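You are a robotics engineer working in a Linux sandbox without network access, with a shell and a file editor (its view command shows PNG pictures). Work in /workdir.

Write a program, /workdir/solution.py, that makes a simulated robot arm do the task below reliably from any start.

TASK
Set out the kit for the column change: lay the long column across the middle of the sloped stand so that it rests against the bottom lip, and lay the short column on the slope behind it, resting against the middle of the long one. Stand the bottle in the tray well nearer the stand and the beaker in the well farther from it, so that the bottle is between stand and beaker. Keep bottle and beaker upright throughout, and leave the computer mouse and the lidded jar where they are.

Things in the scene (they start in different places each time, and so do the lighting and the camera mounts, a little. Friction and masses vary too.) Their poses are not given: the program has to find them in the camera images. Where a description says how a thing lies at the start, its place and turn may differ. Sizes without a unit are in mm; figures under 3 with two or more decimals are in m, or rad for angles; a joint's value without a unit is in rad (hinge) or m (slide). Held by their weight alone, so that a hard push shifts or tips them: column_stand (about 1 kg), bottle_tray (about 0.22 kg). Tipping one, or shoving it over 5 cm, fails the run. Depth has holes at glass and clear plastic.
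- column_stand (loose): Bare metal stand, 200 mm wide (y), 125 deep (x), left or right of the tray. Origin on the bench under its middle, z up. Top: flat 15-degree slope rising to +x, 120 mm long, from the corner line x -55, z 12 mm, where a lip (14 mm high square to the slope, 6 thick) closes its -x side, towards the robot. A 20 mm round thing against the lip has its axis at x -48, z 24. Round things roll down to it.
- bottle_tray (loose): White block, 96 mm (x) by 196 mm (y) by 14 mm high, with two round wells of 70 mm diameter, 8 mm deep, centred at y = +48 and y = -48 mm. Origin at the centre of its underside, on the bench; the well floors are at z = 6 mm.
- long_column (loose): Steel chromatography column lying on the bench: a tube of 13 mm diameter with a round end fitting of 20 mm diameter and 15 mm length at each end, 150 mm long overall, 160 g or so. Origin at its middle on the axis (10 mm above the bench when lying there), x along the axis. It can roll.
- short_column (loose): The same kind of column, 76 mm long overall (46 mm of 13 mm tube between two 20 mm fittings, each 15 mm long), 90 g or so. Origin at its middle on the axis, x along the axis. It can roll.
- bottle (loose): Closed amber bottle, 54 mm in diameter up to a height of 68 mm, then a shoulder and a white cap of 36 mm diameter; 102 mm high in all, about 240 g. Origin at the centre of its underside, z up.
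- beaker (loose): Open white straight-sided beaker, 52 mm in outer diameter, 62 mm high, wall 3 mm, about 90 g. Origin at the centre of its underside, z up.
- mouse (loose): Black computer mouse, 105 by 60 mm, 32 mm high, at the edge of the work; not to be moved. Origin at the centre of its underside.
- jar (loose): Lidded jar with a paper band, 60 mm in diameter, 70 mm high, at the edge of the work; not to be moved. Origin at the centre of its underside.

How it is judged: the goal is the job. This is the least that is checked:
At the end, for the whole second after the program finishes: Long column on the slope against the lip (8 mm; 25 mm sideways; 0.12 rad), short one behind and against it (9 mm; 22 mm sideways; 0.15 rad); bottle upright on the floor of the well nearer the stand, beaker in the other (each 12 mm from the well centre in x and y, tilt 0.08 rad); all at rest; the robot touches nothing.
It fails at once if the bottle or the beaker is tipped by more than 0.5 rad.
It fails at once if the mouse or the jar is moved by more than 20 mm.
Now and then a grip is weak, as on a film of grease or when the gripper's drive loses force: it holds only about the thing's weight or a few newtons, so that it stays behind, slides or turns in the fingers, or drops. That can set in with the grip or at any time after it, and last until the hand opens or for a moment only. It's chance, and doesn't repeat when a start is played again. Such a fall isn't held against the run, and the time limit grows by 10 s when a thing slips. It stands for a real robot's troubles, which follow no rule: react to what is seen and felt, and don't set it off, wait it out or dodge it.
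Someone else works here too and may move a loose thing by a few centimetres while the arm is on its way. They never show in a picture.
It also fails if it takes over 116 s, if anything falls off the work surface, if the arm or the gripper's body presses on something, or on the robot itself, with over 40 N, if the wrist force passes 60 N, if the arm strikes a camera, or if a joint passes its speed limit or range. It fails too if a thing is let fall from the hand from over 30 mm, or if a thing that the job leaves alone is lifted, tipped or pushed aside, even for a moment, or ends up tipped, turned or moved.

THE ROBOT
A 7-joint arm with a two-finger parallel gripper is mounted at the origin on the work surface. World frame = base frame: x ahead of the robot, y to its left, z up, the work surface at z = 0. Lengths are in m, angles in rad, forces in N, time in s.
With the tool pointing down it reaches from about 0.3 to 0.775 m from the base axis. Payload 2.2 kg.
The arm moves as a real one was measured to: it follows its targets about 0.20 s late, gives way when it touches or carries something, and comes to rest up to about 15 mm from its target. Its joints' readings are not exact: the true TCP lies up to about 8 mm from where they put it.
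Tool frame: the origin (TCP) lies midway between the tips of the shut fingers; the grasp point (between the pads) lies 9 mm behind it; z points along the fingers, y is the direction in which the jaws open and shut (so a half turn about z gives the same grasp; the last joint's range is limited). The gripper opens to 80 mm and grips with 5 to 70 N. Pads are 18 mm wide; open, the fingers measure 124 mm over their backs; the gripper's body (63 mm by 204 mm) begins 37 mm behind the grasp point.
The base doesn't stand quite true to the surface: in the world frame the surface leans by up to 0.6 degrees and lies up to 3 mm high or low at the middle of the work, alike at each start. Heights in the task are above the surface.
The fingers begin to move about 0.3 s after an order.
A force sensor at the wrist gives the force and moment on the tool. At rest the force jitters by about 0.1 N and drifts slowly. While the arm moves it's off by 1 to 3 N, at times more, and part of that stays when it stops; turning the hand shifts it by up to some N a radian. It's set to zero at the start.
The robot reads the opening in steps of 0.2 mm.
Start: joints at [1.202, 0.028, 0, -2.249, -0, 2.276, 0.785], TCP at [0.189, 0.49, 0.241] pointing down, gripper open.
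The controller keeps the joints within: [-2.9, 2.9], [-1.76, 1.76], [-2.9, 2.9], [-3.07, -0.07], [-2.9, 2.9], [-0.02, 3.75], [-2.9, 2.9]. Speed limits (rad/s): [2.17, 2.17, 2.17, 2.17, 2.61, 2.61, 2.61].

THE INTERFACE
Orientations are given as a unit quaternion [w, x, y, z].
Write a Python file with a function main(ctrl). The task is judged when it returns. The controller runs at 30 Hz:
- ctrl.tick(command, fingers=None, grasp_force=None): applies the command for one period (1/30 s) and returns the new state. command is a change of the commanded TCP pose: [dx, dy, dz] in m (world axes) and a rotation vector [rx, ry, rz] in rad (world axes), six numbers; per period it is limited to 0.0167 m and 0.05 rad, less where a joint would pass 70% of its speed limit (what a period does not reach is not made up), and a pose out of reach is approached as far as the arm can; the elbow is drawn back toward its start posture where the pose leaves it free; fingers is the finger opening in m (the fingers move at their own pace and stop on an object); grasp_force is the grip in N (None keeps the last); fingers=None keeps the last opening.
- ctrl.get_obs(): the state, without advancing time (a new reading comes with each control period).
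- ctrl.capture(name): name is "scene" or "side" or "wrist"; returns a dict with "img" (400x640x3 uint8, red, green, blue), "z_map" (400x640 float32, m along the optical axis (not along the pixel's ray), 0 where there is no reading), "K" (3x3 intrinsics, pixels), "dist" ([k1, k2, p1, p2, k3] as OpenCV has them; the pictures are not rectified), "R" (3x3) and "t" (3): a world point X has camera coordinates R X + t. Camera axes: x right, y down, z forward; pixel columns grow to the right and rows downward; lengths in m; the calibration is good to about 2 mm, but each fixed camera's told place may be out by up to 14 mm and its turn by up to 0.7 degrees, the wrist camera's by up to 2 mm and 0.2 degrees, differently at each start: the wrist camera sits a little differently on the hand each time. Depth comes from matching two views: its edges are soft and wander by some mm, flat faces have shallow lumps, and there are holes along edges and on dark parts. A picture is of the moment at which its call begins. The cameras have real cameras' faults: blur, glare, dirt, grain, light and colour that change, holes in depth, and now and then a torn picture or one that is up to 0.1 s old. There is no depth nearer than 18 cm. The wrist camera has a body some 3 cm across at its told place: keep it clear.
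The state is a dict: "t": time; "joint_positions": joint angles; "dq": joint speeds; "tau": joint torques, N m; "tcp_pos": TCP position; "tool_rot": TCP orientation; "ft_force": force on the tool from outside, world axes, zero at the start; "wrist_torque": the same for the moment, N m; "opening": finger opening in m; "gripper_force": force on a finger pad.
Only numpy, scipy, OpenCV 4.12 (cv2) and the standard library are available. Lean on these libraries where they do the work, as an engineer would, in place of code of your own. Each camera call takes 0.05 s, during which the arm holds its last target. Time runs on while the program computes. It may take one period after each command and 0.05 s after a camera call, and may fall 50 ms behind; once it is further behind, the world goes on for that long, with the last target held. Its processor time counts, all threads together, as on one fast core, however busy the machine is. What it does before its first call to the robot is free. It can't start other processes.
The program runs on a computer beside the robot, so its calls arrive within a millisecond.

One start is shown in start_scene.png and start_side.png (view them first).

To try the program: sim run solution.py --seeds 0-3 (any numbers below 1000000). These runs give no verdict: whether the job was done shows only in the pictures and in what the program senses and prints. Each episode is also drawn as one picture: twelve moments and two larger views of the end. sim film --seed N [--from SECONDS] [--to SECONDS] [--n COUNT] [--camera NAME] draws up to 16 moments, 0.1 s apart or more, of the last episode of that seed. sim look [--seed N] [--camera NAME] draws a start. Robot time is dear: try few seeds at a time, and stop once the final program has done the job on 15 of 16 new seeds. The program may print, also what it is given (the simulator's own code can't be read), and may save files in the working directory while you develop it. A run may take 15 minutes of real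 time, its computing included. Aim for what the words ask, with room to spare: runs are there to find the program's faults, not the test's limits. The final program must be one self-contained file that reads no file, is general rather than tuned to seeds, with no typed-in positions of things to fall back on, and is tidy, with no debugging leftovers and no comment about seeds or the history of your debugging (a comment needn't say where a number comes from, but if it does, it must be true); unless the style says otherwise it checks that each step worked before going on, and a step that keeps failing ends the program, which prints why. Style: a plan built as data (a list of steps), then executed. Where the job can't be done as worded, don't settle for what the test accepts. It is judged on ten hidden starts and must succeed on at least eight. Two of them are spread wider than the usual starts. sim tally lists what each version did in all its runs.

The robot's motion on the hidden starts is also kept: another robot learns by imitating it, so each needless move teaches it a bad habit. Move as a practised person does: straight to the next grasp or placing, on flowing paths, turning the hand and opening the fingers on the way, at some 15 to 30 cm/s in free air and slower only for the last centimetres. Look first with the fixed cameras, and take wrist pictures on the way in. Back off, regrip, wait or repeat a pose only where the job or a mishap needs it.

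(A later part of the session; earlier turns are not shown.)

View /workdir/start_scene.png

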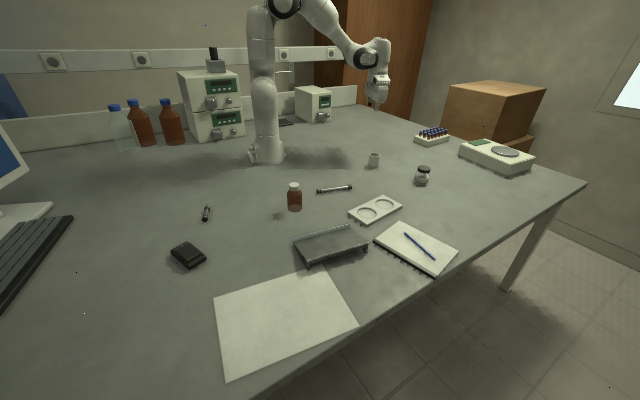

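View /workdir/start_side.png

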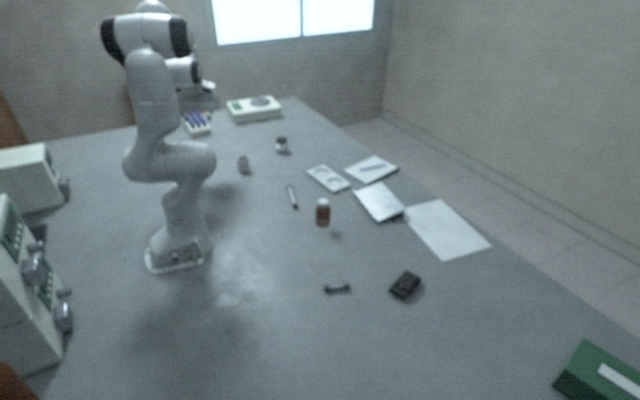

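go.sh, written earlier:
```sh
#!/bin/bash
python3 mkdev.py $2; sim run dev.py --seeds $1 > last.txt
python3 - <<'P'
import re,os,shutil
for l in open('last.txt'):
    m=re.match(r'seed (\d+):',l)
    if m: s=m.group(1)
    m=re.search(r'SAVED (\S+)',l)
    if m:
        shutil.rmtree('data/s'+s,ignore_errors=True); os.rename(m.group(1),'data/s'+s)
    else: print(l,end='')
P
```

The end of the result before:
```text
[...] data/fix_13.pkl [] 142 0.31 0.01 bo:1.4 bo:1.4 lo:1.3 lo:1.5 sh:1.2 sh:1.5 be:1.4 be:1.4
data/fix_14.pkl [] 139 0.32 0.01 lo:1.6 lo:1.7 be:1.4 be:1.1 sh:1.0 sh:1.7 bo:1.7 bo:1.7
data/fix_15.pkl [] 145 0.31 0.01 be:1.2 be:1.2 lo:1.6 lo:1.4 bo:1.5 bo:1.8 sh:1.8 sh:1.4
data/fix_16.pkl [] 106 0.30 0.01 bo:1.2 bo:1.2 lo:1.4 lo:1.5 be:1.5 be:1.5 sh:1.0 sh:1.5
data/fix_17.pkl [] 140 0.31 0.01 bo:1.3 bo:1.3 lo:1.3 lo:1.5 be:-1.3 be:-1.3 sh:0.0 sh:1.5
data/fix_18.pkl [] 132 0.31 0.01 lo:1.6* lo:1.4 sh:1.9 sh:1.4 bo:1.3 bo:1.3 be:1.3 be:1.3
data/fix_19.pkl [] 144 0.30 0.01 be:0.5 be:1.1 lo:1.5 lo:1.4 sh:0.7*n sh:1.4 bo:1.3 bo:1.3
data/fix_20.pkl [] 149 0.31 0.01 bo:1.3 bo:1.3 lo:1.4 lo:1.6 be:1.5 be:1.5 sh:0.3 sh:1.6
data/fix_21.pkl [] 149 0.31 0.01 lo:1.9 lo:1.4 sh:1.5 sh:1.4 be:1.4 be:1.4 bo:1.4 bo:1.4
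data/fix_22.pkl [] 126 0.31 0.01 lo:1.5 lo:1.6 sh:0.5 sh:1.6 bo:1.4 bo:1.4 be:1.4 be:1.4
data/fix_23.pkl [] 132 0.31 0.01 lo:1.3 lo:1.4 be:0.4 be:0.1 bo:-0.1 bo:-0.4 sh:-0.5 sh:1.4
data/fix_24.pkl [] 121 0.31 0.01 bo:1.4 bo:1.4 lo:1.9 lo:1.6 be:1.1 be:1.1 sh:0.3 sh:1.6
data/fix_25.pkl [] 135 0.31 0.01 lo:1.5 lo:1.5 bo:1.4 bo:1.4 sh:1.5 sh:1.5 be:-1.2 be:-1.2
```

```bash
cd /workdir; ./go.sh 11-12
```

```text
seed 11: ran (17.83 s, 0.43 s of it while the program computed)
  peaks (forces smoothed over 0.04 s; joint_speed as a share of its limit): {'wrist_N': 10.23, 'joint_speed': 0.39}
  printed:
    {'stand': [0.613, 0.263, -0.2], 'tray': [0.604, -0.139, -0.16], 'bottle': [0.367000013589859, 0.32899999618530273, 0.0], 'beaker': [0.48100000619888306, 0.11900000274181366, 0.0], 'long': [0.491, -0.024, -1.489], 'short': [0.392, -0.418, -0.6]}
    0.88 Step(action='pick', thing='beaker', yaw=np.float64(1.4107067623506828), skew=0, opening=0.08)
    4.88 Step(action='place', thing='beaker', yaw=np.float64(1.4107067623506828), skew=0, opening=0.074)
    8.17 Step(action='pick', thing='long', yaw=np.float64(1.6523672277118504), skew=0, opening=0.045)
    11.62 Step(action='place', thing='long', yaw=np.float64(1.370917727857356), skew=0, opening=0.02)
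    Stopped: stand: is out of reach
seed 12: ran (32.76 s, 0.39 s of it while the program computed)
  peaks (forces smoothed over 0.04 s; joint_speed as a share of its limit): {'wrist_N': 5.59, 'joint_speed': 0.54}
  printed:
    {'stand': [0.639, -0.255, -0.153], 'tray': [0.64, 0.279, -0.186], 'bottle': [0.43799999356269836, 0.2029999941587448, 0.0], 'beaker': [0.42399999499320984, -0.28200000524520874, 0.0], 'long': [0.476, 0.088, 1.274], 'short': [0.425, -0.176, 0.685]}
    0.89 Step(action='pick', thing='bottle', yaw=np.float64(1.1231950892186375), skew=0, opening=0.072)
    4.58 Step(action='place', thing='bottle', yaw=np.float64(1.1231950892186375), skew=0, opening=0.06)
    8.12 Step(action='pick', thing='long', yaw=np.float64(1.2736302712904373), skew=0, opening=0.045)
    11.64 Step(action='place', thing='long', yaw=np.float64(1.4178651557237467), skew=0, opening=0.02)
    15.29 Step(action='pick', thing='beaker', yaw=np.float64(1.3849944770177869), skew=0, opening=0.08)
    18.69 Step(action='place', thing='beaker', yaw=np.float64(1.1231950892186375), skew=0, opening=0.074)
    22.39 Step(action='pick', thing='short', yaw=np.float64(0.685117990682254), skew=0, opening=0.045)
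    27.24 Step(action='place', thing='short', yaw=np.float64(1.4178651557237467), skew=0, opening=0.02)
    30.36 Step(action='leave', thing='short', yaw=0.0, skew=0.0, opening=0.0)
    {'long': [0.0013, 0.0003], 'short': [-0.0045, 0.0003], 'bottle': [0.0026, 0.0], 'beaker': [-0.0002, 0.0053]}
seed 11 drawn, picture: /workdir/pics/film_25_11.png
seed 12 drawn, picture: /workdir/pics/film_25_12.png
2 run
```

View /workdir/pics/film_25_12.png

```bash
cd /workdir; cat > lg.py <<'E'
import pickle,sys,numpy as np
np.set_printoptions(precision=1,suppress=True,linewidth=220,floatmode='fixed')
L=pickle.load(open('data/s%s/log.pkl'%sys.argv[1],'rb'))
a,b=float(sys.argv[2]),float(sys.argv[3]);st=int(sys.argv[4]) if len(sys.argv)>4 else 1
for i,o in list(enumerate(L))[1::st]:
    if a<=o['t']<=b:
        p=o['tcp_pos']+o['corr'][:3];v=np.linalg.norm(o['tcp_pos']-L[i-1]['tcp_pos'])/(o['t']-L[i-1]['t'])
        print('%.2f'%o['t'],'p',p*1e3,'tgt-p',(o['target'][:3]-p)*1e3,'off',o['offset'][:3]*1e3,'v%3.0f'%(v*1e3),'F',o['ft_force'],'w%.1f g%.1f'%(o['opening']*1e3,o['gripper_force']),o['fingers'])
E
python3 lg.py 11 10.3 15.2 2; python3 lg.py 11 6.5 8.6
```

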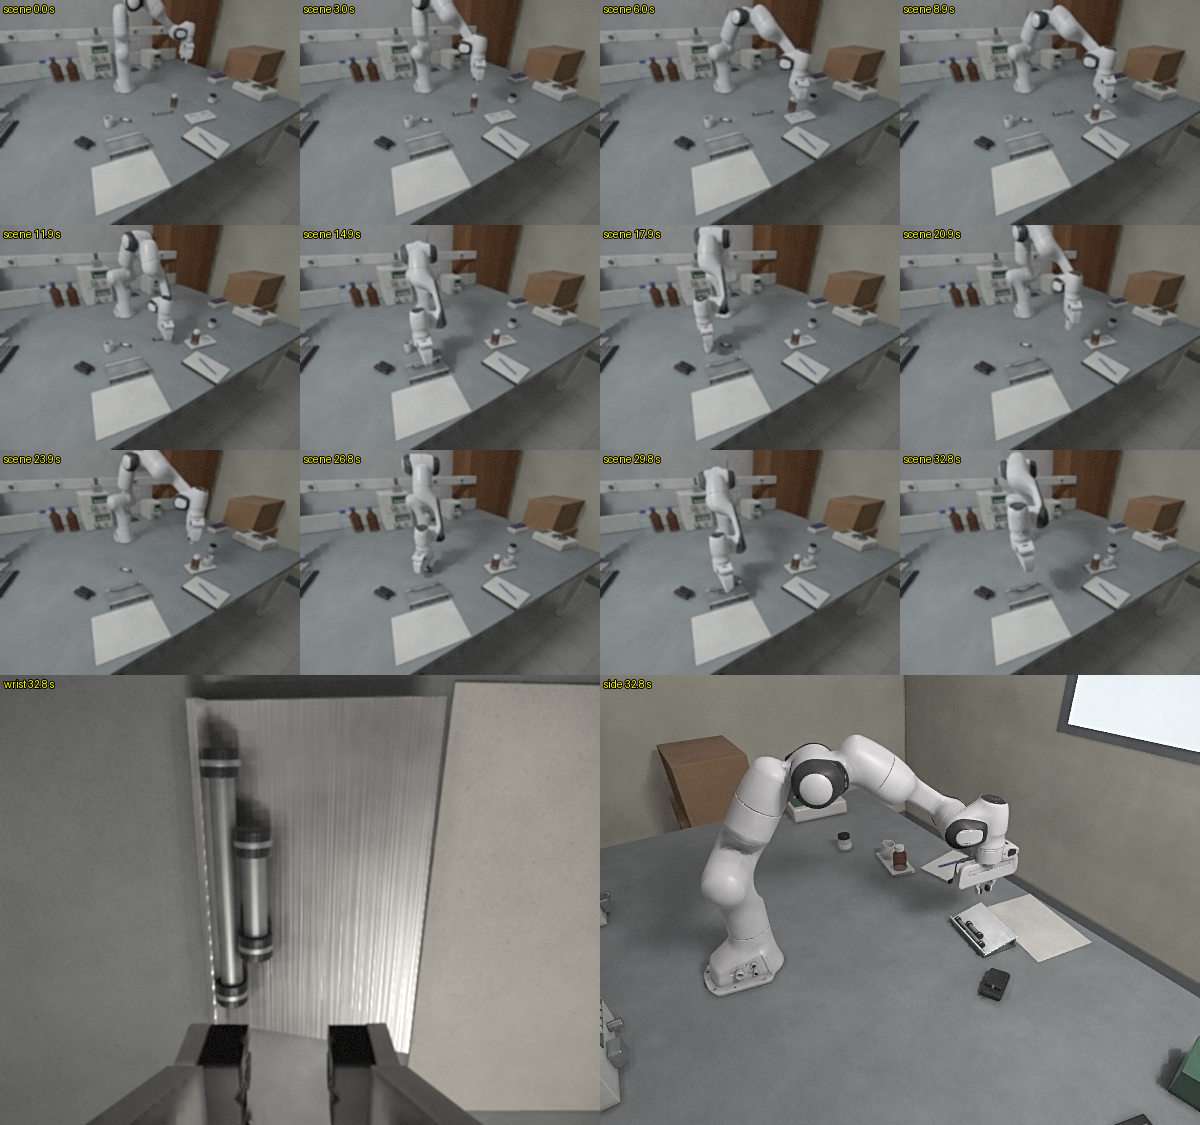

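```text
10.32 p [488.8 -19.0  63.2] tgt-p [ 12.9  -2.6 -39.1] off [-0.6 -1.5  3.0] v142 F [ 1.9 -0.6 -0.4] w44.9 g0.0 0.045
10.38 p [488.9 -19.0  54.5] tgt-p [ 12.8  -2.5 -35.0] off [ 2.0 -1.9  2.7] v126 F [-0.5 -0.1 -0.5] w44.9 g0.0 0.045
10.45 p [490.1 -19.3  46.9] tgt-p [ 11.6  -2.3 -31.9] off [ 4.4 -2.3  2.3] v112 F [ 0.7  1.2 -0.2] w44.9 g0.0 0.045
10.52 p [492.2 -19.6  40.3] tgt-p [  9.5  -1.9 -28.7] off [ 6.7 -2.7  1.9] v101 F [ 2.0  0.6 -0.4] w44.9 g0.0 0.045
10.58 p [494.8 -20.0  34.5] tgt-p [  6.9  -1.5 -26.1] off [ 8.4 -3.1  1.4] v 95 F [ 1.7 -0.3  0.2] w44.9 g0.0 0.045
10.65 p [497.5 -20.4  29.2] tgt-p [  4.2  -1.1 -24.1] off [ 9.7 -3.4  0.8] v 88 F [0.6 0.4 0.4] w44.9 g0.0 0.045
10.72 p [500.0 -20.8  24.2] tgt-p [  1.7  -0.7 -20.2] off [10.4 -3.6  0.2] v 81 F [ 0.9 -0.1 -0.7] w44.9 g0.0 0.045
10.78 p [502.1 -21.1  19.6] tgt-p [ -0.4  -0.4 -15.6] off [10.6 -3.7 -0.4] v 74 F [ 0.0 -0.4 -0.7] w44.9 g0.0 0.045
10.85 p [503.6 -21.3  15.3] tgt-p [ -1.9  -0.2 -11.3] off [10.5 -3.8 -1.0] v 68 F [ 0.7 -0.6 -0.5] w44.9 g0.0 0.045
10.92 p [504.6 -21.5  11.3] tgt-p [-2.9 -0.1 -7.3] off [10.0 -3.8 -1.7] v 60 F [ 0.9 -0.3 -0.8] w44.9 g0.0 0.0
10.98 p [505.1 -21.6   7.8] tgt-p [-3.4  0.0 -3.8] off [ 9.4 -3.8 -2.3] v 49 F [ 1.9 -0.0 -0.3] w44.9 g0.0 0.0
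11.05 p [505.3 -21.6   5.3] tgt-p [-3.6  0.1 -1.3] off [ 8.7 -3.8 -2.7] v 35 F [ 1.0 -0.5  0.5] w44.9 g0.0 0.0
11.12 p [505.3 -21.6   3.6] tgt-p [-3.6  0.0  0.4] off [ 8.0 -3.8 -2.9] v 23 F [ 1.0 -0.3 -0.4] w44.9 g0.0 0.0
11.18 p [505.1 -21.5   2.6] tgt-p [-3.4  0.0  1.4] off [ 7.3 -3.8 -2.7] v 13 F [ 0.5  0.2 -0.2] w44.0 g0.0 0.0
11.25 p [505.1 -21.5   2.1] tgt-p [-3.4 -0.0  1.9] off [ 6.6 -3.8 -2.4] v  5 F [ 1.0 -0.5 -0.1] w38.8 g0.0 0.0
11.32 p [505.1 -21.5   2.1] tgt-p [-3.4 -0.0  1.9] off [ 5.9 -3.8 -2.0] v  2 F [ 1.1 -0.3  0.3] w32.5 g0.0 0.0
11.38 p [505.2 -21.5   2.2] tgt-p [-3.6 -0.0  1.8] off [ 5.2 -3.8 -1.7] v  2 F [ 1.1 -0.1  0.3] w25.9 g0.0 0.0
11.45 p [505.3 -21.5   2.2] tgt-p [-3.6 -0.0  1.8] off [ 4.5 -3.8 -1.3] v  1 F [ 0.1 -0.3 -0.1] w19.4 g0.1 0.0
11.52 p [505.4 -21.6   2.2] tgt-p [-3.7  0.0  1.8] off [ 3.8 -3.8 -1.0] v  1 F [ 2.2 -0.1 -1.1] w12.7 g4.9 0.0
11.58 p [505.4 -21.6   2.2] tgt-p [-3.7  0.1  1.8] off [ 3.0 -3.8 -0.6] v  1 F [ 1.1 -0.1 -0.7] w12.1 g40.0 0.0
11.65 p [505.4 -21.6   2.2] tgt-p [-3.7  0.1  4.0] off [ 2.3 -3.8 -0.2] v  0 F [ 1.3 -0.3 -0.4] w12.1 g40.0 0.0
11.72 p [505.4 -21.7   2.2] tgt-p [-3.7  0.1  9.2] off [ 1.5 -3.8  0.1] v  0 F [ 1.4 -0.2 -0.1] w12.1 g40.0 0.0
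11.78 p [505.3 -21.7   2.2] tgt-p [-3.7  0.1 16.2] off [ 0.8 -3.8  0.5] v  0 F [ 1.3 -0.0  0.3] w12.1 g40.0 0.0
11.85 p [505.3 -21.7   2.2] tgt-p [-3.5  0.7 27.4] off [ 0.1 -3.7  0.8] v  0 F [ 1.0 -0.1  0.4] w12.1 g40.0 0.0
11.92 p [505.4 -21.7   2.3] tgt-p [-3.3  1.3 38.7] off [-0.7 -3.7  1.0] v  2 F [ 1.2 -0.2 -1.3] w12.1 g40.0 0.0
11.98 p [505.4 -21.8   3.0] tgt-p [-2.6  3.8 53.2] off [-1.4 -3.7  1.2] v 15 F [ 1.3  0.5 -2.0] w12.1 g40.0 0.0
12.05 p [505.9 -21.8   5.5] tgt-p [-1.8  7.9 66.7] off [-2.2 -3.6  1.4] v 49 F [ 0.4  0.3 -2.2] w12.1 g40.0 0.0
12.12 p [507.0 -21.9  10.8] tgt-p [-1.0 14.3 76.6] off [-3.0 -3.5  1.6] v 92 F [ 1.4  0.5 -1.1] w12.1 g40.0 0.0
12.18 p [508.2 -22.1  19.1] tgt-p [ 0.5 23.3 82.2] off [-4.1 -3.4  1.8] v137 F [ 0.9  0.8 -2.9] w12.1 g40.0 0.0
12.25 p [509.6 -22.2  30.5] tgt-p [ 2.7 34.9 82.3] off [-5.4 -3.2  2.0] v185 F [ 1.3 -0.7 -2.8] w12.1 g40.0 0.0
12.32 p [511.4 -21.3  44.8] tgt-p [ 5.2 47.6 76.6] off [-6.7 -3.0  2.2] v225 F [ 1.8 -1.7 -2.6] w12.1 g40.0 0.0
12.38 p [513.4 -18.0  60.9] tgt-p [ 7.9 59.3 65.9] off [-8.0 -2.8  2.5] v256 F [-0.4 -1.6 -1.2] w12.1 g40.0 0.0
12.45 p [515.4 -11.4  77.6] tgt-p [10.7 68.4 52.2] off [-9.2 -2.6  2.7] v275 F [-0.3 -1.3 -0.3] w12.1 g40.0 0.0
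12.52 p [517.3  -1.4  93.3] tgt-p [15.6 80.2 38.5] off [-10.1  -2.4   3.1] v283 F [-0.8 -3.0  0.3] w12.1 g40.0 0.0
12.63 p [520.4  23.6 115.7] tgt-p [19.3 76.9 17.7] off [-10.6  -2.3   3.7] v290 F [ 1.0 -0.9  0.3] w12.1 g40.0 0.0
12.70 p [521.3  39.7 123.8] tgt-p [23.3 76.8 10.7] off [-10.9  -2.3   4.1] v264 F [ 1.2 -1.4 -1.3] w12.1 g40.0 0.0
12.77 p [521.8  56.1 128.7] tgt-p [27.7 76.2  6.9] off [-10.8  -2.3   4.4] v256 F [ 0.9 -0.4 -1.4] w12.1 g40.0 0.0
12.88 p [523.2  85.0 133.0] tgt-p [35.0 75.1  4.5] off [-10.3  -2.3   4.6] v251 F [ 1.2 -0.3 -0.3] w12.1 g40.0 0.0
12.95 p [524.9 100.8 135.3] tgt-p [38.2 75.2  3.2] off [-9.3 -2.3  4.4] v235 F [-0.7 -0.8 -0.8] w12.1 g40.0 0.0
13.07 p [530.9 127.5 139.3] tgt-p [40.9 76.3 -0.2] off [-8.0 -2.3  4.0] v241 F [-2.4 -2.0 -0.1] w12.1 g40.0 0.0
13.13 p [535.3 143.3 141.2] tgt-p [41.4 76.3 -4.5] off [-6.6 -2.3  3.1] v242 F [-2.1 -1.5 -0.1] w12.1 g40.0 0.0
13.25 p [544.1 170.5 143.0] tgt-p [ 40.8  74.0 -17.5] off [-5.0 -2.2  2.2] v248 F [-2.9  0.5  1.6] w12.1 g40.0 0.0
13.32 p [549.3 186.1 143.2] tgt-p [ 38.7  68.1 -27.0] off [-3.5 -2.2  1.2] v241 F [-0.3 -0.0 -1.7] w12.1 g40.0 0.0
13.43 p [558.8 212.4 140.5] tgt-p [ 33.1  52.7 -42.1] off [-2.0 -2.2  0.6] v242 F [ 1.2  0.2 -1.0] w12.1 g40.0 0.0
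13.50 p [563.8 226.8 136.2] tgt-p [ 28.9  41.0 -47.3] off [-0.3 -2.1  0.4] v233 F [-1.2 -0.7  1.5] w12.1 g40.0 0.0
13.62 p [570.8 246.6 122.7] tgt-p [ 23.5  24.5 -48.8] off [ 1.9 -1.9  0.3] v210 F [-1.7  1.0 -1.8] w12.1 g40.0 0.0
13.68 p [573.9 254.3 112.5] tgt-p [ 20.5  17.3 -45.8] off [ 4.6 -1.6  0.1] v195 F [-1.7  0.6 -1.2] w12.1 g40.0 0.0
13.75 p [577.3 259.8 101.8] tgt-p [ 17.3  12.3 -42.5] off [ 7.4 -1.1  0.0] v185 F [-2.0  0.8 -0.8] w12.1 g40.0 0.0
13.82 p [581.0 263.4  91.2] tgt-p [ 13.6   8.8 -37.9] off [10.0 -0.4 -0.1] v175 F [-2.7  1.8 -0.5] w12.1 g40.0 0.0
13.88 p [585.0 265.4  81.0] tgt-p [  9.6   6.8 -33.0] off [12.1  0.3 -0.1] v164 F [ 1.2  0.7 -1.5] w12.1 g40.0 0.0
13.95 p [589.1 266.4  71.8] tgt-p [  5.6   5.8 -28.4] off [13.7  1.2 -0.1] v149 F [-0.0  0.4 -2.7] w12.1 g40.0 0.0
14.02 p [592.7 267.0  63.4] tgt-p [  1.9   5.2 -24.2] off [14.5  2.1 -0.1] v133 F [-0.5  1.8 -0.6] w12.1 g40.0 0.0
14.08 p [595.6 267.4  55.9] tgt-p [ -1.0   4.7 -20.4] off [14.7  3.1  0.1] v116 F [-1.8  1.1 -1.1] w12.1 g40.0 0.0
14.15 p [597.9 268.1  49.5] tgt-p [ -3.2   4.1 -17.3] off [14.4  4.0  0.3] v 98 F [-1.7 -0.4 -2.5] w12.1 g40.0 0.0
14.22 p [599.3 269.0  44.0] tgt-p [ -4.7   3.2 -14.9] off [13.7  4.7  0.6] v 82 F [-1.2 -0.1 -2.0] w12.1 g40.0 0.0
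14.28 p [600.0 270.1  39.4] tgt-p [ -5.4   2.1 -12.8] off [12.7  5.3  0.9] v 69 F [-1.3  0.6 -2.1] w12.1 g40.0 0.0
14.35 p [600.1 271.2  35.5] tgt-p [ -5.5   1.0 -11.3] off [11.6  5.7  1.3] v 59 F [-1.6  0.8 -2.4] w12.1 g40.0 0.0
14.42 p [599.8 272.3  32.2] tgt-p [ -5.2  -0.1 -10.0] off [10.5  5.8  1.7] v 50 F [-1.3  0.4 -1.2] w12.1 g40.0 0.0
14.48 p [599.1 273.2  29.4] tgt-p [-4.5 -1.0 -9.1] off [9.5 5.7 2.0] v 44 F [-1.2 -0.3 -1.0] w12.1 g40.0 0.0
14.55 p [598.4 273.8  27.0] tgt-p [-3.7 -1.7 -7.5] off [8.6 5.5 2.3] v 37 F [-1.2 -1.0 -1.3] w12.1 g40.0 0.0
14.62 p [597.8 274.2  25.0] tgt-p [-3.1 -2.1 -5.5] off [7.9 5.1 2.6] v 31 F [-0.6  0.7 -1.4] w12.1 g40.0 0.0
14.68 p [597.3 274.3  23.3] tgt-p [-2.7 -2.2 -3.8] off [7.3 4.7 2.8] v 26 F [-1.5  0.4 -0.6] w12.1 g40.0 0.0
14.75 p [597.2 274.4  22.5] tgt-p [-2.6 -2.2 -2.9] off [6.8 4.3 2.9] v  5 F [-1.8  0.8  1.2] w12.1 g40.0 0.0
14.82 p [597.4 274.4  22.6] tgt-p [-2.8 -2.2 -3.0] off [6.3 3.8 2.7] v  1 F [-2.0  0.2  1.0] w12.1 g40.0 0.0
14.88 p [597.5 274.4  22.6] tgt-p [-2.8 -2.2 -3.1] off [5.7 3.4 2.2] v  0 F [-1.6  0.6  0.5] w12.1 g40.0 0.0
14.95 p [597.5 274.4  22.6] tgt-p [-2.8 -2.2 -3.1] off [5.1 2.9 1.6] v  0 F [-1.6  0.5  0.6] w12.1 g40.0 0.0
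15.02 p [597.5 274.4  22.6] tgt-p [-2.8 -2.2 -3.0] off [4.6 2.5 0.9] v  0 F [-1.7  0.4  1.1] w12.1 g40.0 0.0
15.08 p [597.5 274.3  22.5] tgt-p [-2.8 -2.2 -3.0] off [4.0 2.1 0.3] v  1 F [-1.8  0.6  1.5] w12.1 g40.0 0.0
15.15 p [597.5 274.3  22.5] tgt-p [-2.9 -2.1 -3.0] off [ 3.4  1.6 -0.3] v  1 F [-1.8  0.6  1.8] w12.1 g40.0 0.0
6.52 p [ 562.5 -105.9  116.6] tgt-p [ 36.5 -61.2 -16.0] off [-1.1 -1.0  0.9] v250 F [ 0.1  0.3 -2.1] w51.9 g30.0 0.0
6.55 p [ 565.9 -113.8  116.4] tgt-p [ 34.7 -57.4 -18.5] off [-0.7 -1.0  0.3] v259 F [ 1.1 -0.2 -0.7] w51.9 g30.0 0.0
6.58 p [ 568.9 -121.5  116.0] tgt-p [ 32.9 -53.1 -21.3] off [-0.3 -1.0 -0.3] v249 F [ 0.1  0.8 -0.1] w51.9 g30.0 0.0
6.62 p [ 571.8 -129.0  115.3] tgt-p [ 31.8 -50.6 -26.5] off [ 0.1 -1.0 -0.8] v241 F [-0.5  1.2 -1.0] w51.9 g30.0 0.0
6.70 p [ 578.7 -146.9  112.0] tgt-p [ 26.0 -36.0 -29.6] off [ 0.7 -1.0 -1.2] v233 F [ 1.1  0.2 -2.4] w51.9 g30.0 0.0
6.73 p [ 581.3 -153.4  110.2] tgt-p [ 23.9 -30.7 -31.4] off [ 1.3 -1.0 -1.4] v218 F [ 2.9  0.5 -0.6] w51.9 g30.0 0.0
6.77 p [ 583.6 -159.3  108.1] tgt-p [ 21.8 -25.2 -32.6] off [ 2.0 -0.9 -1.5] v200 F [ 0.6  0.3 -0.4] w51.9 g30.0 0.0
6.80 p [ 585.7 -164.5  105.7] tgt-p [ 19.9 -20.6 -36.1] off [ 2.7 -0.8 -1.7] v186 F [ 1.3 -0.5 -2.2] w51.9 g30.0 0.0
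6.88 p [ 590.8 -175.0   97.7] tgt-p [ 14.8 -10.2 -33.4] off [ 3.6 -0.8 -1.8] v167 F [ 1.6 -1.0  0.9] w51.9 g30.0 0.0
6.92 p [ 592.5 -178.1   94.1] tgt-p [ 13.1  -7.0 -32.5] off [ 4.5 -0.7 -1.9] v152 F [ 2.3 -2.3  0.8] w51.9 g30.0 0.0
6.95 p [ 593.9 -180.7   90.4] tgt-p [ 11.7  -4.4 -31.4] off [ 5.3 -0.5 -1.9] v143 F [ 2.0 -1.5 -0.4] w51.9 g30.0 0.0
6.98 p [ 595.2 -182.7   86.6] tgt-p [ 10.4  -2.5 -31.7] off [ 6.2 -0.3 -1.9] v134 F [ 2.0 -1.6 -0.4] w51.9 g30.0 0.0
7.07 p [ 597.8 -185.1   76.4] tgt-p [  7.8  -0.0 -25.3] off [ 7.1 -0.2 -2.0] v126 F [ 0.3 -0.5 -1.0] w51.9 g30.0 0.0
7.10 p [ 598.7 -185.4   72.6] tgt-p [  6.9   0.2 -23.5] off [ 7.8 -0.1 -2.0] v119 F [-0.3 -1.0 -0.6] w51.9 g30.0 0.0
7.13 p [ 599.5 -185.4   68.9] tgt-p [  6.1   0.2 -21.7] off [ 8.5 -0.0 -2.0] v112 F [ 0.3  0.1 -1.2] w51.9 g30.0 0.0
7.17 p [ 600.2 -185.1   65.5] tgt-p [  5.3  -0.0 -20.1] off [ 9.1  0.0 -1.9] v104 F [-0.5 -0.1 -1.2] w51.9 g30.0 0.0
7.20 p [ 601.1 -184.8   62.4] tgt-p [  4.5  -0.4 -18.6] off [ 9.6  0.1 -1.8] v 99 F [ 0.6 -0.8 -0.9] w51.9 g30.0 0.0
7.23 p [ 602.1 -184.3   59.4] tgt-p [  3.5  -0.8 -17.2] off [10.1  0.0 -1.8] v 94 F [ 0.7  0.1 -1.3] w51.9 g30.0 0.0
7.27 p [ 603.0 -183.9   56.7] tgt-p [  2.6  -1.2 -16.0] off [10.4 -0.1 -1.6] v 88 F [ 1.8  0.8 -1.8] w51.9 g30.0 0.0
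7.30 p [ 604.0 -183.5   54.1] tgt-p [  1.6  -1.7 -14.9] off [10.7 -0.2 -1.5] v 83 F [ 0.3 -1.2 -1.3] w51.9 g30.0 0.0
7.33 p [ 604.9 -183.2   51.8] tgt-p [  0.7  -2.0 -13.8] off [10.8 -0.4 -1.4] v 77 F [-0.1 -0.4 -2.1] w51.9 g30.0 0.0
7.37 p [ 605.8 -182.9   49.6] tgt-p [ -0.2  -2.2 -12.9] off [10.9 -0.6 -1.2] v 70 F [ 0.7  0.5 -2.7] w51.9 g30.0 0.0
7.40 p [ 606.5 -182.7   47.6] tgt-p [ -0.9  -2.4 -12.1] off [10.9 -0.8 -1.1] v 65 F [ 0.1  0.3 -1.7] w51.9 g30.0 0.0
7.43 p [ 607.1 -182.7   45.7] tgt-p [ -1.5  -2.5 -11.3] off [10.8 -1.0 -0.9] v 60 F [-0.4 -0.3 -1.2] w51.9 g30.0 0.0
7.47 p [ 607.6 -182.8   43.9] tgt-p [ -2.0  -2.4 -10.5] off [10.7 -1.3 -0.7] v 55 F [ 0.2 -0.2 -1.2] w51.9 g30.0 0.0
7.50 p [ 608.0 -182.9   42.3] tgt-p [-2.4 -2.2 -9.8] off [10.4 -1.5 -0.5] v 51 F [-0.1  0.3 -1.2] w51.9 g30.0 0.0
7.53 p [ 608.3 -183.1   40.8] tgt-p [-2.7 -2.0 -9.3] off [10.2 -1.7 -0.4] v 47 F [-0.1 -0.1 -1.6] w51.9 g30.0 0.0
7.57 p [ 608.5 -183.4   39.3] tgt-p [-2.9 -1.7 -8.9] off [ 9.9 -1.9 -0.2] v 44 F [-0.0 -0.2 -0.8] w51.9 g30.0 0.0
7.60 p [ 608.6 -183.8   38.0] tgt-p [-3.0 -1.4 -8.0] off [ 9.6 -2.1 -0.0] v 41 F [ 0.1 -0.5 -1.1] w51.9 g30.0 0.0
7.63 p [ 608.7 -184.2   36.8] tgt-p [-3.1 -1.0 -6.8] off [ 9.3 -2.2  0.2] v 38 F [-0.2  0.1 -0.4] w51.9 g30.0 0.0
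7.67 p [ 608.7 -184.6   35.7] tgt-p [-3.1 -0.6 -5.7] off [ 9.0 -2.3  0.3] v 35 F [ 0.5  0.5 -0.6] w51.9 g30.0 0.0
7.70 p [ 608.8 -184.9   34.7] tgt-p [-3.2 -0.2 -4.7] off [ 8.7 -2.4  0.5] v 32 F [ 0.2 -0.0 -0.2] w51.9 g30.0 0.0
7.73 p [ 608.8 -185.3   33.8] tgt-p [-3.2  0.1 -3.8] off [ 8.4 -2.4  0.6] v 30 F [ 0.7 -0.2 -1.0] w51.9 g30.0 0.0
7.77 p [ 608.8 -185.6   33.0] tgt-p [-3.2  0.5 -3.0] off [ 8.1 -2.4  0.7] v 27 F [-0.9 -1.6  5.5] w51.9 g30.0 0.0
7.80 p [ 609.0 -186.0   32.9] tgt-p [-3.4  0.8 -2.9] off [ 7.8 -2.4  0.8] v 13 F [ 0.3 -0.2  1.9] w51.9 g30.0 0.0
7.83 p [ 609.3 -186.2   33.0] tgt-p [-0.2  0.2 -0.1] off [ 7.4 -2.3  0.8] v 10 F [-0.2  0.2  2.1] w51.9 g30.0 0.074
7.87 p [ 609.4 -186.3   33.0] tgt-p [-0.3  0.3 -0.1] off [ 7.4 -2.3  0.8] v  4 F [-0.2 -0.3  1.8] w51.9 g30.0 0.074
7.90 p [ 609.5 -186.3   33.0] tgt-p [-0.4  0.3 -0.1] off [ 7.4 -2.3  0.8] v  3 F [-1.1 -0.3  2.0] w51.9 g30.0 0.074
7.93 p [ 609.7 -186.3   33.1] tgt-p [-0.7  0.3 -0.2] off [ 7.4 -2.3  0.8] v  8 F [-0.1 -0.1 -0.6] w51.9 g30.0 0.074
7.97 p [ 609.9 -186.2   33.2] tgt-p [-0.9  0.2 -0.3] off [ 7.4 -2.3  0.8] v  7 F [ 0.4  0.2 -0.7] w51.9 g30.0 0.074
8.00 p [ 610.0 -186.1   33.2] tgt-p [-1.0  0.1 -0.3] off [ 7.4 -2.3  0.8] v  5 F [ 0.2 -0.2 -0.3] w51.9 g30.0 0.074
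8.03 p [ 610.1 -186.1   33.2] tgt-p [-1.1  0.1 -0.2] off [ 7.4 -2.3  0.8] v  3 F [-0.4 -0.5 -0.1] w51.9 g30.0 0.074
8.07 p [ 610.2 -186.1   33.2] tgt-p [-1.2  0.1 -0.2] off [ 7.4 -2.3  0.8] v  3 F [-0.2 -0.6  0.2] w51.9 g30.0 0.074
8.10 p [ 610.3 -186.1   33.2] tgt-p [-1.3  0.1 -0.3] off [ 7.4 -2.3  0.8] v  3 F [ 0.1 -0.3  0.0] w51.9 g30.0 0.074
8.13 p [ 610.4 -186.1   33.2] tgt-p [-1.3  0.2 -0.3] off [ 7.4 -2.3  0.8] v  2 F [ 0.6 -0.5 -0.3] w53.1 g0.1 0.074
8.17 p [ 610.5 -186.1   33.2] tgt-p [-1.4  0.2 -0.3] off [ 7.4 -2.3  0.8] v  4 F [ 0.7 -0.5  0.0] w55.4 g0.0 0.074
8.20 p [ 610.6 -186.1   33.3] tgt-p [-1.6  0.1  2.5] off [ 7.4 -2.3  0.8] v  5 F [ 0.6 -0.4  0.0] w58.2 g0.0 0.074
8.23 p [ 610.8 -186.1   33.3] tgt-p [-1.8  0.1  5.3] off [ 7.3 -2.3  0.8] v  5 F [ 0.3 -0.6  0.2] w61.2 g0.0 0.074
8.27 p [ 610.9 -186.0   33.4] tgt-p [-1.9  0.0  8.1] off [ 7.1 -2.3  0.7] v  5 F [ 0.4 -0.6  0.0] w64.3 g0.0 0.074
8.30 p [ 611.0 -185.9   33.4] tgt-p [-2.0 -0.0 10.9] off [ 6.9 -2.3  0.7] v  4 F [ 0.4 -0.7  0.2] w67.7 g0.0 0.074
8.33 p [ 611.1 -185.9   33.4] tgt-p [-2.1 -0.1 14.7] off [ 6.7 -2.3  0.7] v  4 F [ 0.5 -0.8 -0.0] w70.7 g0.0 0.074
8.37 p [ 611.2 -185.8   33.4] tgt-p [-2.1 -0.2 19.2] off [ 6.5 -2.3  0.6] v  2 F [ 0.4 -0.8  0.1] w72.3 g0.0 0.074
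8.40 p [ 611.3 -185.9   33.5] tgt-p [-2.2 -0.1 23.7] off [ 6.3 -2.3  0.6] v  3 F [ 0.2 -0.6 -0.2] w73.3 g0.0 0.074
8.43 p [ 611.4 -186.0   33.6] tgt-p [-2.4 -0.0 29.5] off [ 6.1 -2.3  0.5] v  7 F [-0.3 -0.6 -0.2] w73.7 g0.0 0.074
8.47 p [ 611.7 -186.1   33.9] tgt-p [-2.7  0.1 35.4] off [ 5.8 -2.3  0.5] v 12 F [ 0.3 -0.3 -0.2] w73.9 g0.0 0.074
8.50 p [ 612.1 -186.3   34.3] tgt-p [-3.1  0.4 42.6] off [ 5.5 -2.3  0.5] v 19 F [ 0.5 -0.5 -1.0] w73.9 g0.0 0.074
8.53 p [ 612.7 -186.6   35.0] tgt-p [-3.7  0.7 49.9] off [ 5.2 -2.2  0.5] v 28 F [ 0.2 -0.6 -1.0] w73.9 g0.0 0.074
8.57 p [ 613.3 -186.8   36.1] tgt-p [-4.6  1.3 57.1] off [ 4.9 -2.2  0.6] v 39 F [ 0.4 -1.2 -0.8] w74.1 g0.0 0.074
8.60 p [ 614.1 -187.1   37.7] tgt-p [-5.6  1.9 63.8] off [ 4.4 -2.1  0.7] v 54 F [-0.3 -1.2 -1.2] w74.1 g0.0 0.074
```

```bash
cd /workdir; cat > sysid.py <<'E'
import pickle,sys,numpy as np,cv2
from scipy.spatial.transform import Rotation as Rot
from scipy.signal import lfilter
np.set_printoptions(precision=4,suppress=True,linewidth=200)
DH=[(0,.333,0),(0,0,-1),(0,.316,1),(.0825,0,1),(-.0825,.384,-1),(0,0,1),(.088,0,1)]
def fk(q):
    T=np.eye(4);ax=[];org=[]
    for (a,d,s),t in zip(DH,q):
        ca,sa=(1,0) if s==0 else (0,s);c,n=np.cos(t),np.sin(t)
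        T=T@np.array([[c,-n,0,a],[n*ca,c*ca,-sa,-d*sa],[n*sa,c*sa,ca,d*ca],[0,0,0,1]]);ax.append(T[:3,2]);org.append(T[:3,3])
    return T,np.array(ax),np.array(org)
def load(s):
    L=pickle.load(open('data/s%s/log.pkl'%s,'rb'))
    t=np.array([o['t'] for o in L]);q=np.array([o['joint_positions'] for o in L]);dq=np.array([o['dq'] for o in L])
    p=L[0]['tcp_pos'].copy();R=Rot.from_quat(L[0]['tool_rot'],scalar_first=True);qc=[];x=q[0].copy()
    for o in L:
        p=p+o['cmd'][:3];R=Rot.from_rotvec(o['cmd'][3:])*R
        for _ in range(3):
            T,ax,org=fk(x);tip=T[:3,3]+T[:3,2]*TOOL
            J=np.vstack([np.cross(ax,tip-org).T,ax.T]);Rc=Rot.from_matrix(T[:3,:3])*Rot.from_euler('z',-np.pi/4)
            x[2]=o['joint_positions'][2];J[:,2]=0
            x=x+np.linalg.pinv(J)@np.r_[p-tip,(R*Rc.inv()).as_rotvec()]
        qc.append(x.copy())
    return L,t,q,dq,np.array(qc)
L=pickle.load(open('data/s12/log.pkl','rb'))
for o in L[::200]:
    T,_,_=fk(o['joint_positions']);print(T[:3,:3].T@(o['tcp_pos']-T[:3,3]),(Rot.from_matrix(T[:3,:3]).inv()*Rot.from_quat(o['tool_rot'],scalar_first=True)).as_rotvec(),o['joint_positions'])
TOOL=(T[:3,:3].T@(o['tcp_pos']-T[:3,3]))[2]
if __name__=='__main__':
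    L,t,q,dq,qc=load(12)
    im=np.full((7*220,1600,3),255,'u1')
    for j in range(7):
        e=np.interp(t-.2,t-1/60,qc[:,j])-q[:,j]
        cv2.line(im,(0,220*j+110),(1600,220*j+110),(0,0,0))
        for y,c in ((e*3000,(0,0,255)),(np.clip(dq[:,j],-.5,.5)*200,(255,0,0))):
            cv2.polylines(im,[np.c_[t*80,220*j+110-y].astype(np.int32)],False,c,1,cv2.LINE_AA)
    cv2.imwrite('pics/a.png',im)
E
python3 sysid.py
```

View /workdir/pics/a.png

```text
[-0.     -0.      0.2192] [ 0.     -0.     -0.7854] [ 1.2019  0.0302  0.0001 -2.2488  0.      2.2762  0.7854]
[ 0.     -0.      0.2192] [ 0.      0.     -0.7854] [ 0.3539  0.4278 -0.0595 -1.7815  0.0245  2.2422 -0.0963]
[ 0.     -0.      0.2192] [ 0.      0.     -0.7854] [-0.4297  0.2843 -0.0478 -2.1116  0.0632  2.5254 -1.1378]
[ 0.     -0.      0.2192] [ 0.      0.     -0.7854] [ 0.1527  0.192  -0.0429 -2.207   0.0008  2.4095 -0.0187]
```

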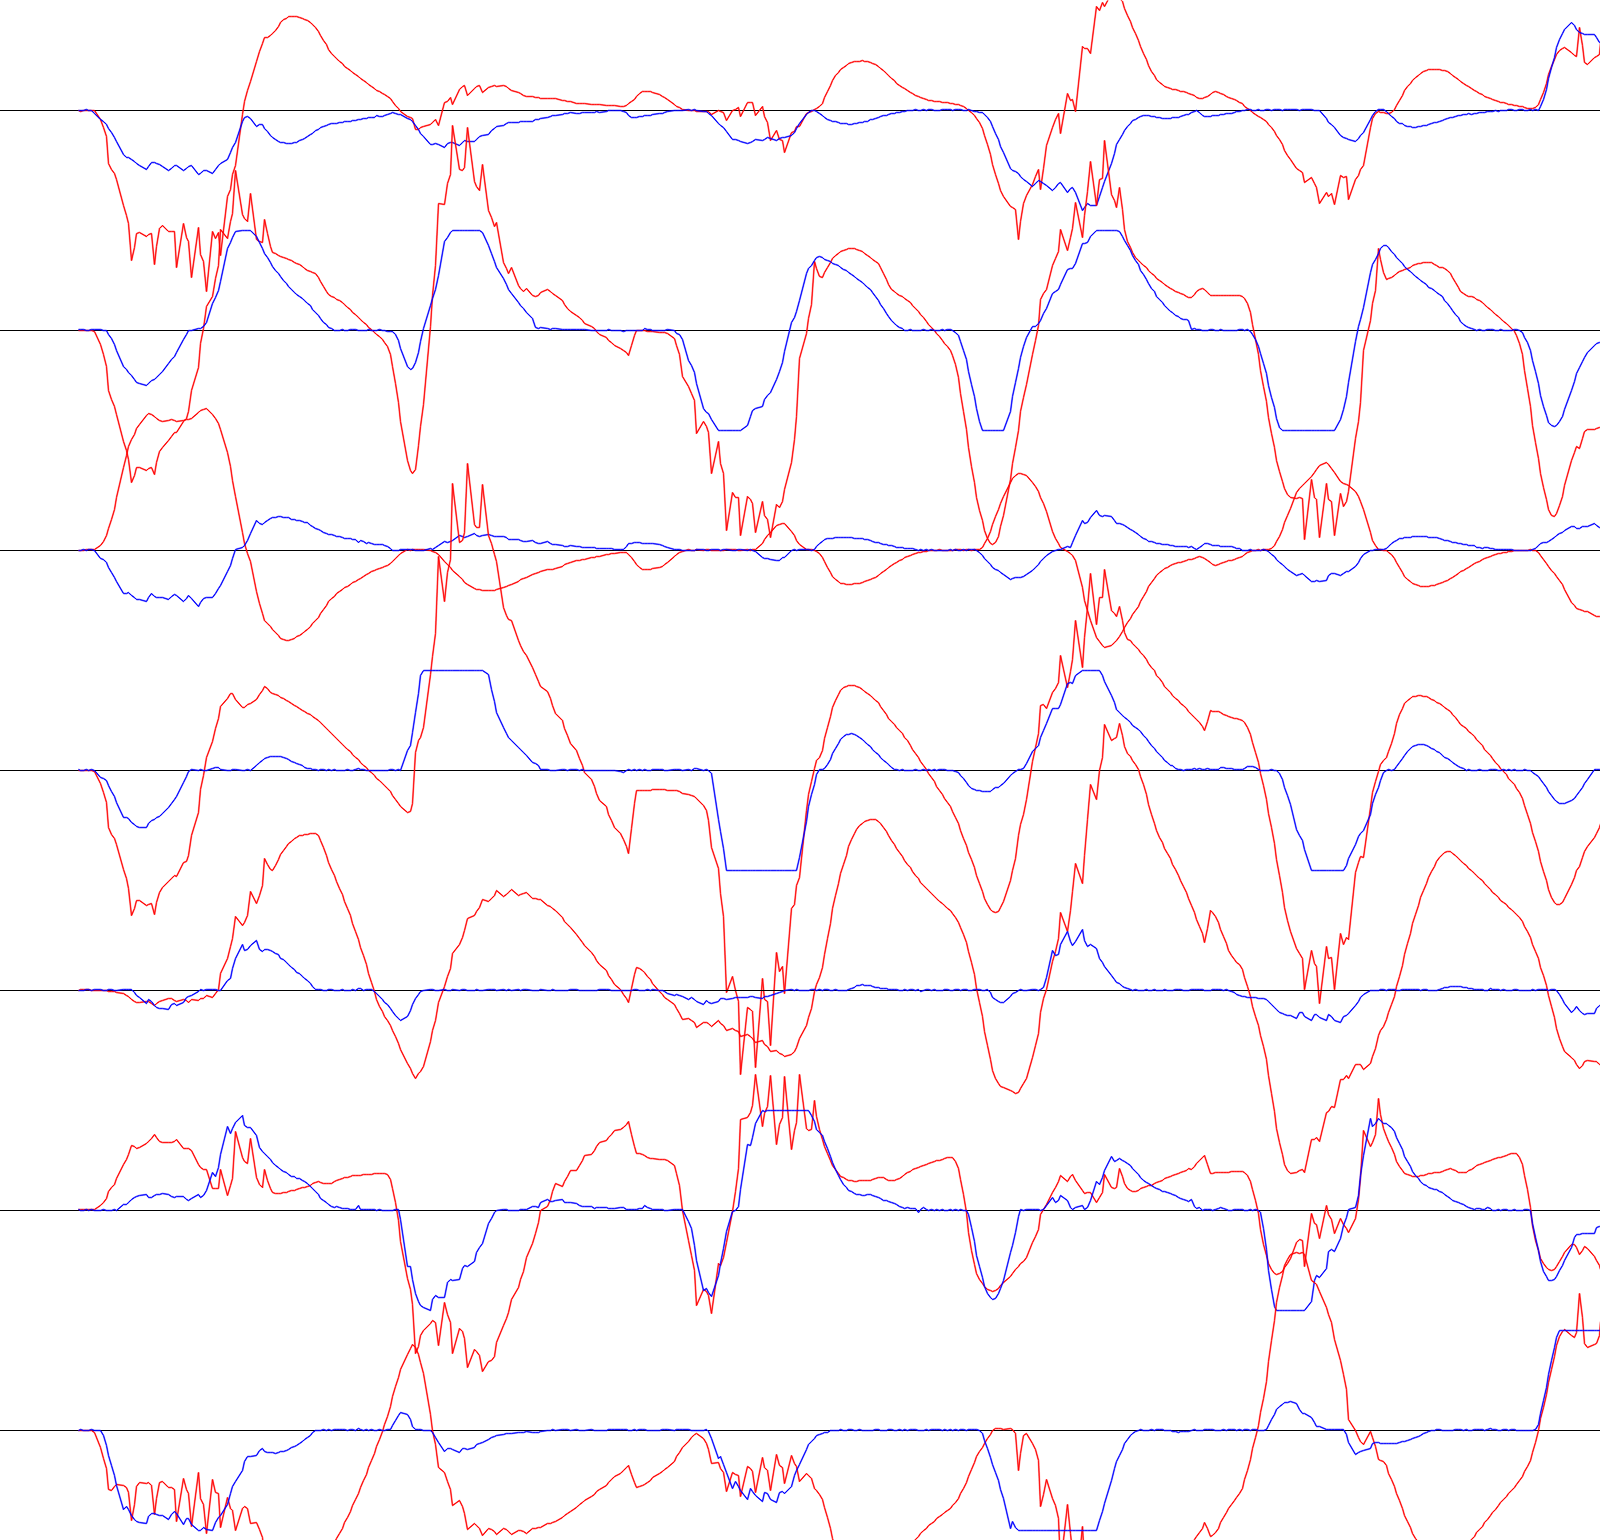

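```bash
cd /workdir; cat > sysid2.py <<'E'
from sysid import *
from scipy.optimize import least_squares
data=[load(s) for s in (11,12)]
im=np.full((800,1600,3),255,'u1')
for j in range(7):
    best=[]
    for d in (.03,.06,.09,.12,.15):
        E=np.concatenate([np.interp(t-d,t-1/60,qc[:,j])-q[:,j] for L,t,q,dq,qc in data]);V=np.concatenate([x[3][:,j] for x in data])
        k=abs(V)>.03;A=np.c_[np.sign(V),V,np.ones(len(V))][k];c=np.linalg.lstsq(A,E[k],rcond=None)[0]
        best.append((np.std(A@c-E[k]),d,c,E,V))
    s,d,c,E,V=min(best,key=lambda b:b[0]);print(j+1,'res %.4f delay %.2f'%(s,d),c,'total lag %.3f'%(d+c[1]), 'stuck range',np.percentile(E[abs(V)<.008],[2,98]))
    ox,oy=200+400*(j%4),200+400*(j//4);cv2.line(im,(ox-200,oy),(ox+200,oy),0);cv2.line(im,(ox,oy-200),(ox,oy+200),0)
    for e,v in zip(E,V):
        if abs(v)<.5 and abs(e)<.1: cv2.circle(im,(int(ox+v*400),int(oy-e*2000)),1,(255,0,0))
cv2.imwrite('pics/a.png',im)
E
python3 sysid2.py
```

View /workdir/pics/a.png

```text
[-0.     -0.      0.2192] [ 0.     -0.     -0.7854] [ 1.2019  0.0302  0.0001 -2.2488  0.      2.2762  0.7854]
[ 0.     -0.      0.2192] [ 0.      0.     -0.7854] [ 0.3539  0.4278 -0.0595 -1.7815  0.0245  2.2422 -0.0963]
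[ 0.     -0.      0.2192] [ 0.      0.     -0.7854] [-0.4297  0.2843 -0.0478 -2.1116  0.0632  2.5254 -1.1378]
[ 0.     -0.      0.2192] [ 0.      0.     -0.7854] [ 0.1527  0.192  -0.0429 -2.207   0.0008  2.4095 -0.0187]
1 res 0.0226 delay 0.15 [-0.0161  0.1369 -0.002 ] total lag 0.287 stuck range [-0.022   0.0052]
2 res 0.0096 delay 0.15 [ 0.014   0.1231 -0.0076] total lag 0.273 stuck range [-0.0181  0.0151]
3 res 0.0001 delay 0.03 [-0.     -0.0132 -0.    ] total lag 0.017 stuck range [-0.0001  0.0001]
4 res 0.0140 delay 0.12 [ 0.0184  0.1568 -0.0015] total lag 0.277 stuck range [-0.0339  0.0221]
5 res 0.0223 delay 0.06 [0.0221 0.2397 0.0023] total lag 0.300 stuck range [-0.0648  0.0663]
6 res 0.0104 delay 0.15 [ 0.0168  0.0649 -0.0052] total lag 0.215 stuck range [-0.0317  0.0212]
7 res 0.0168 delay 0.06 [0.0345 0.1389 0.007 ] total lag 0.199 stuck range [-0.0627  0.0425]
```

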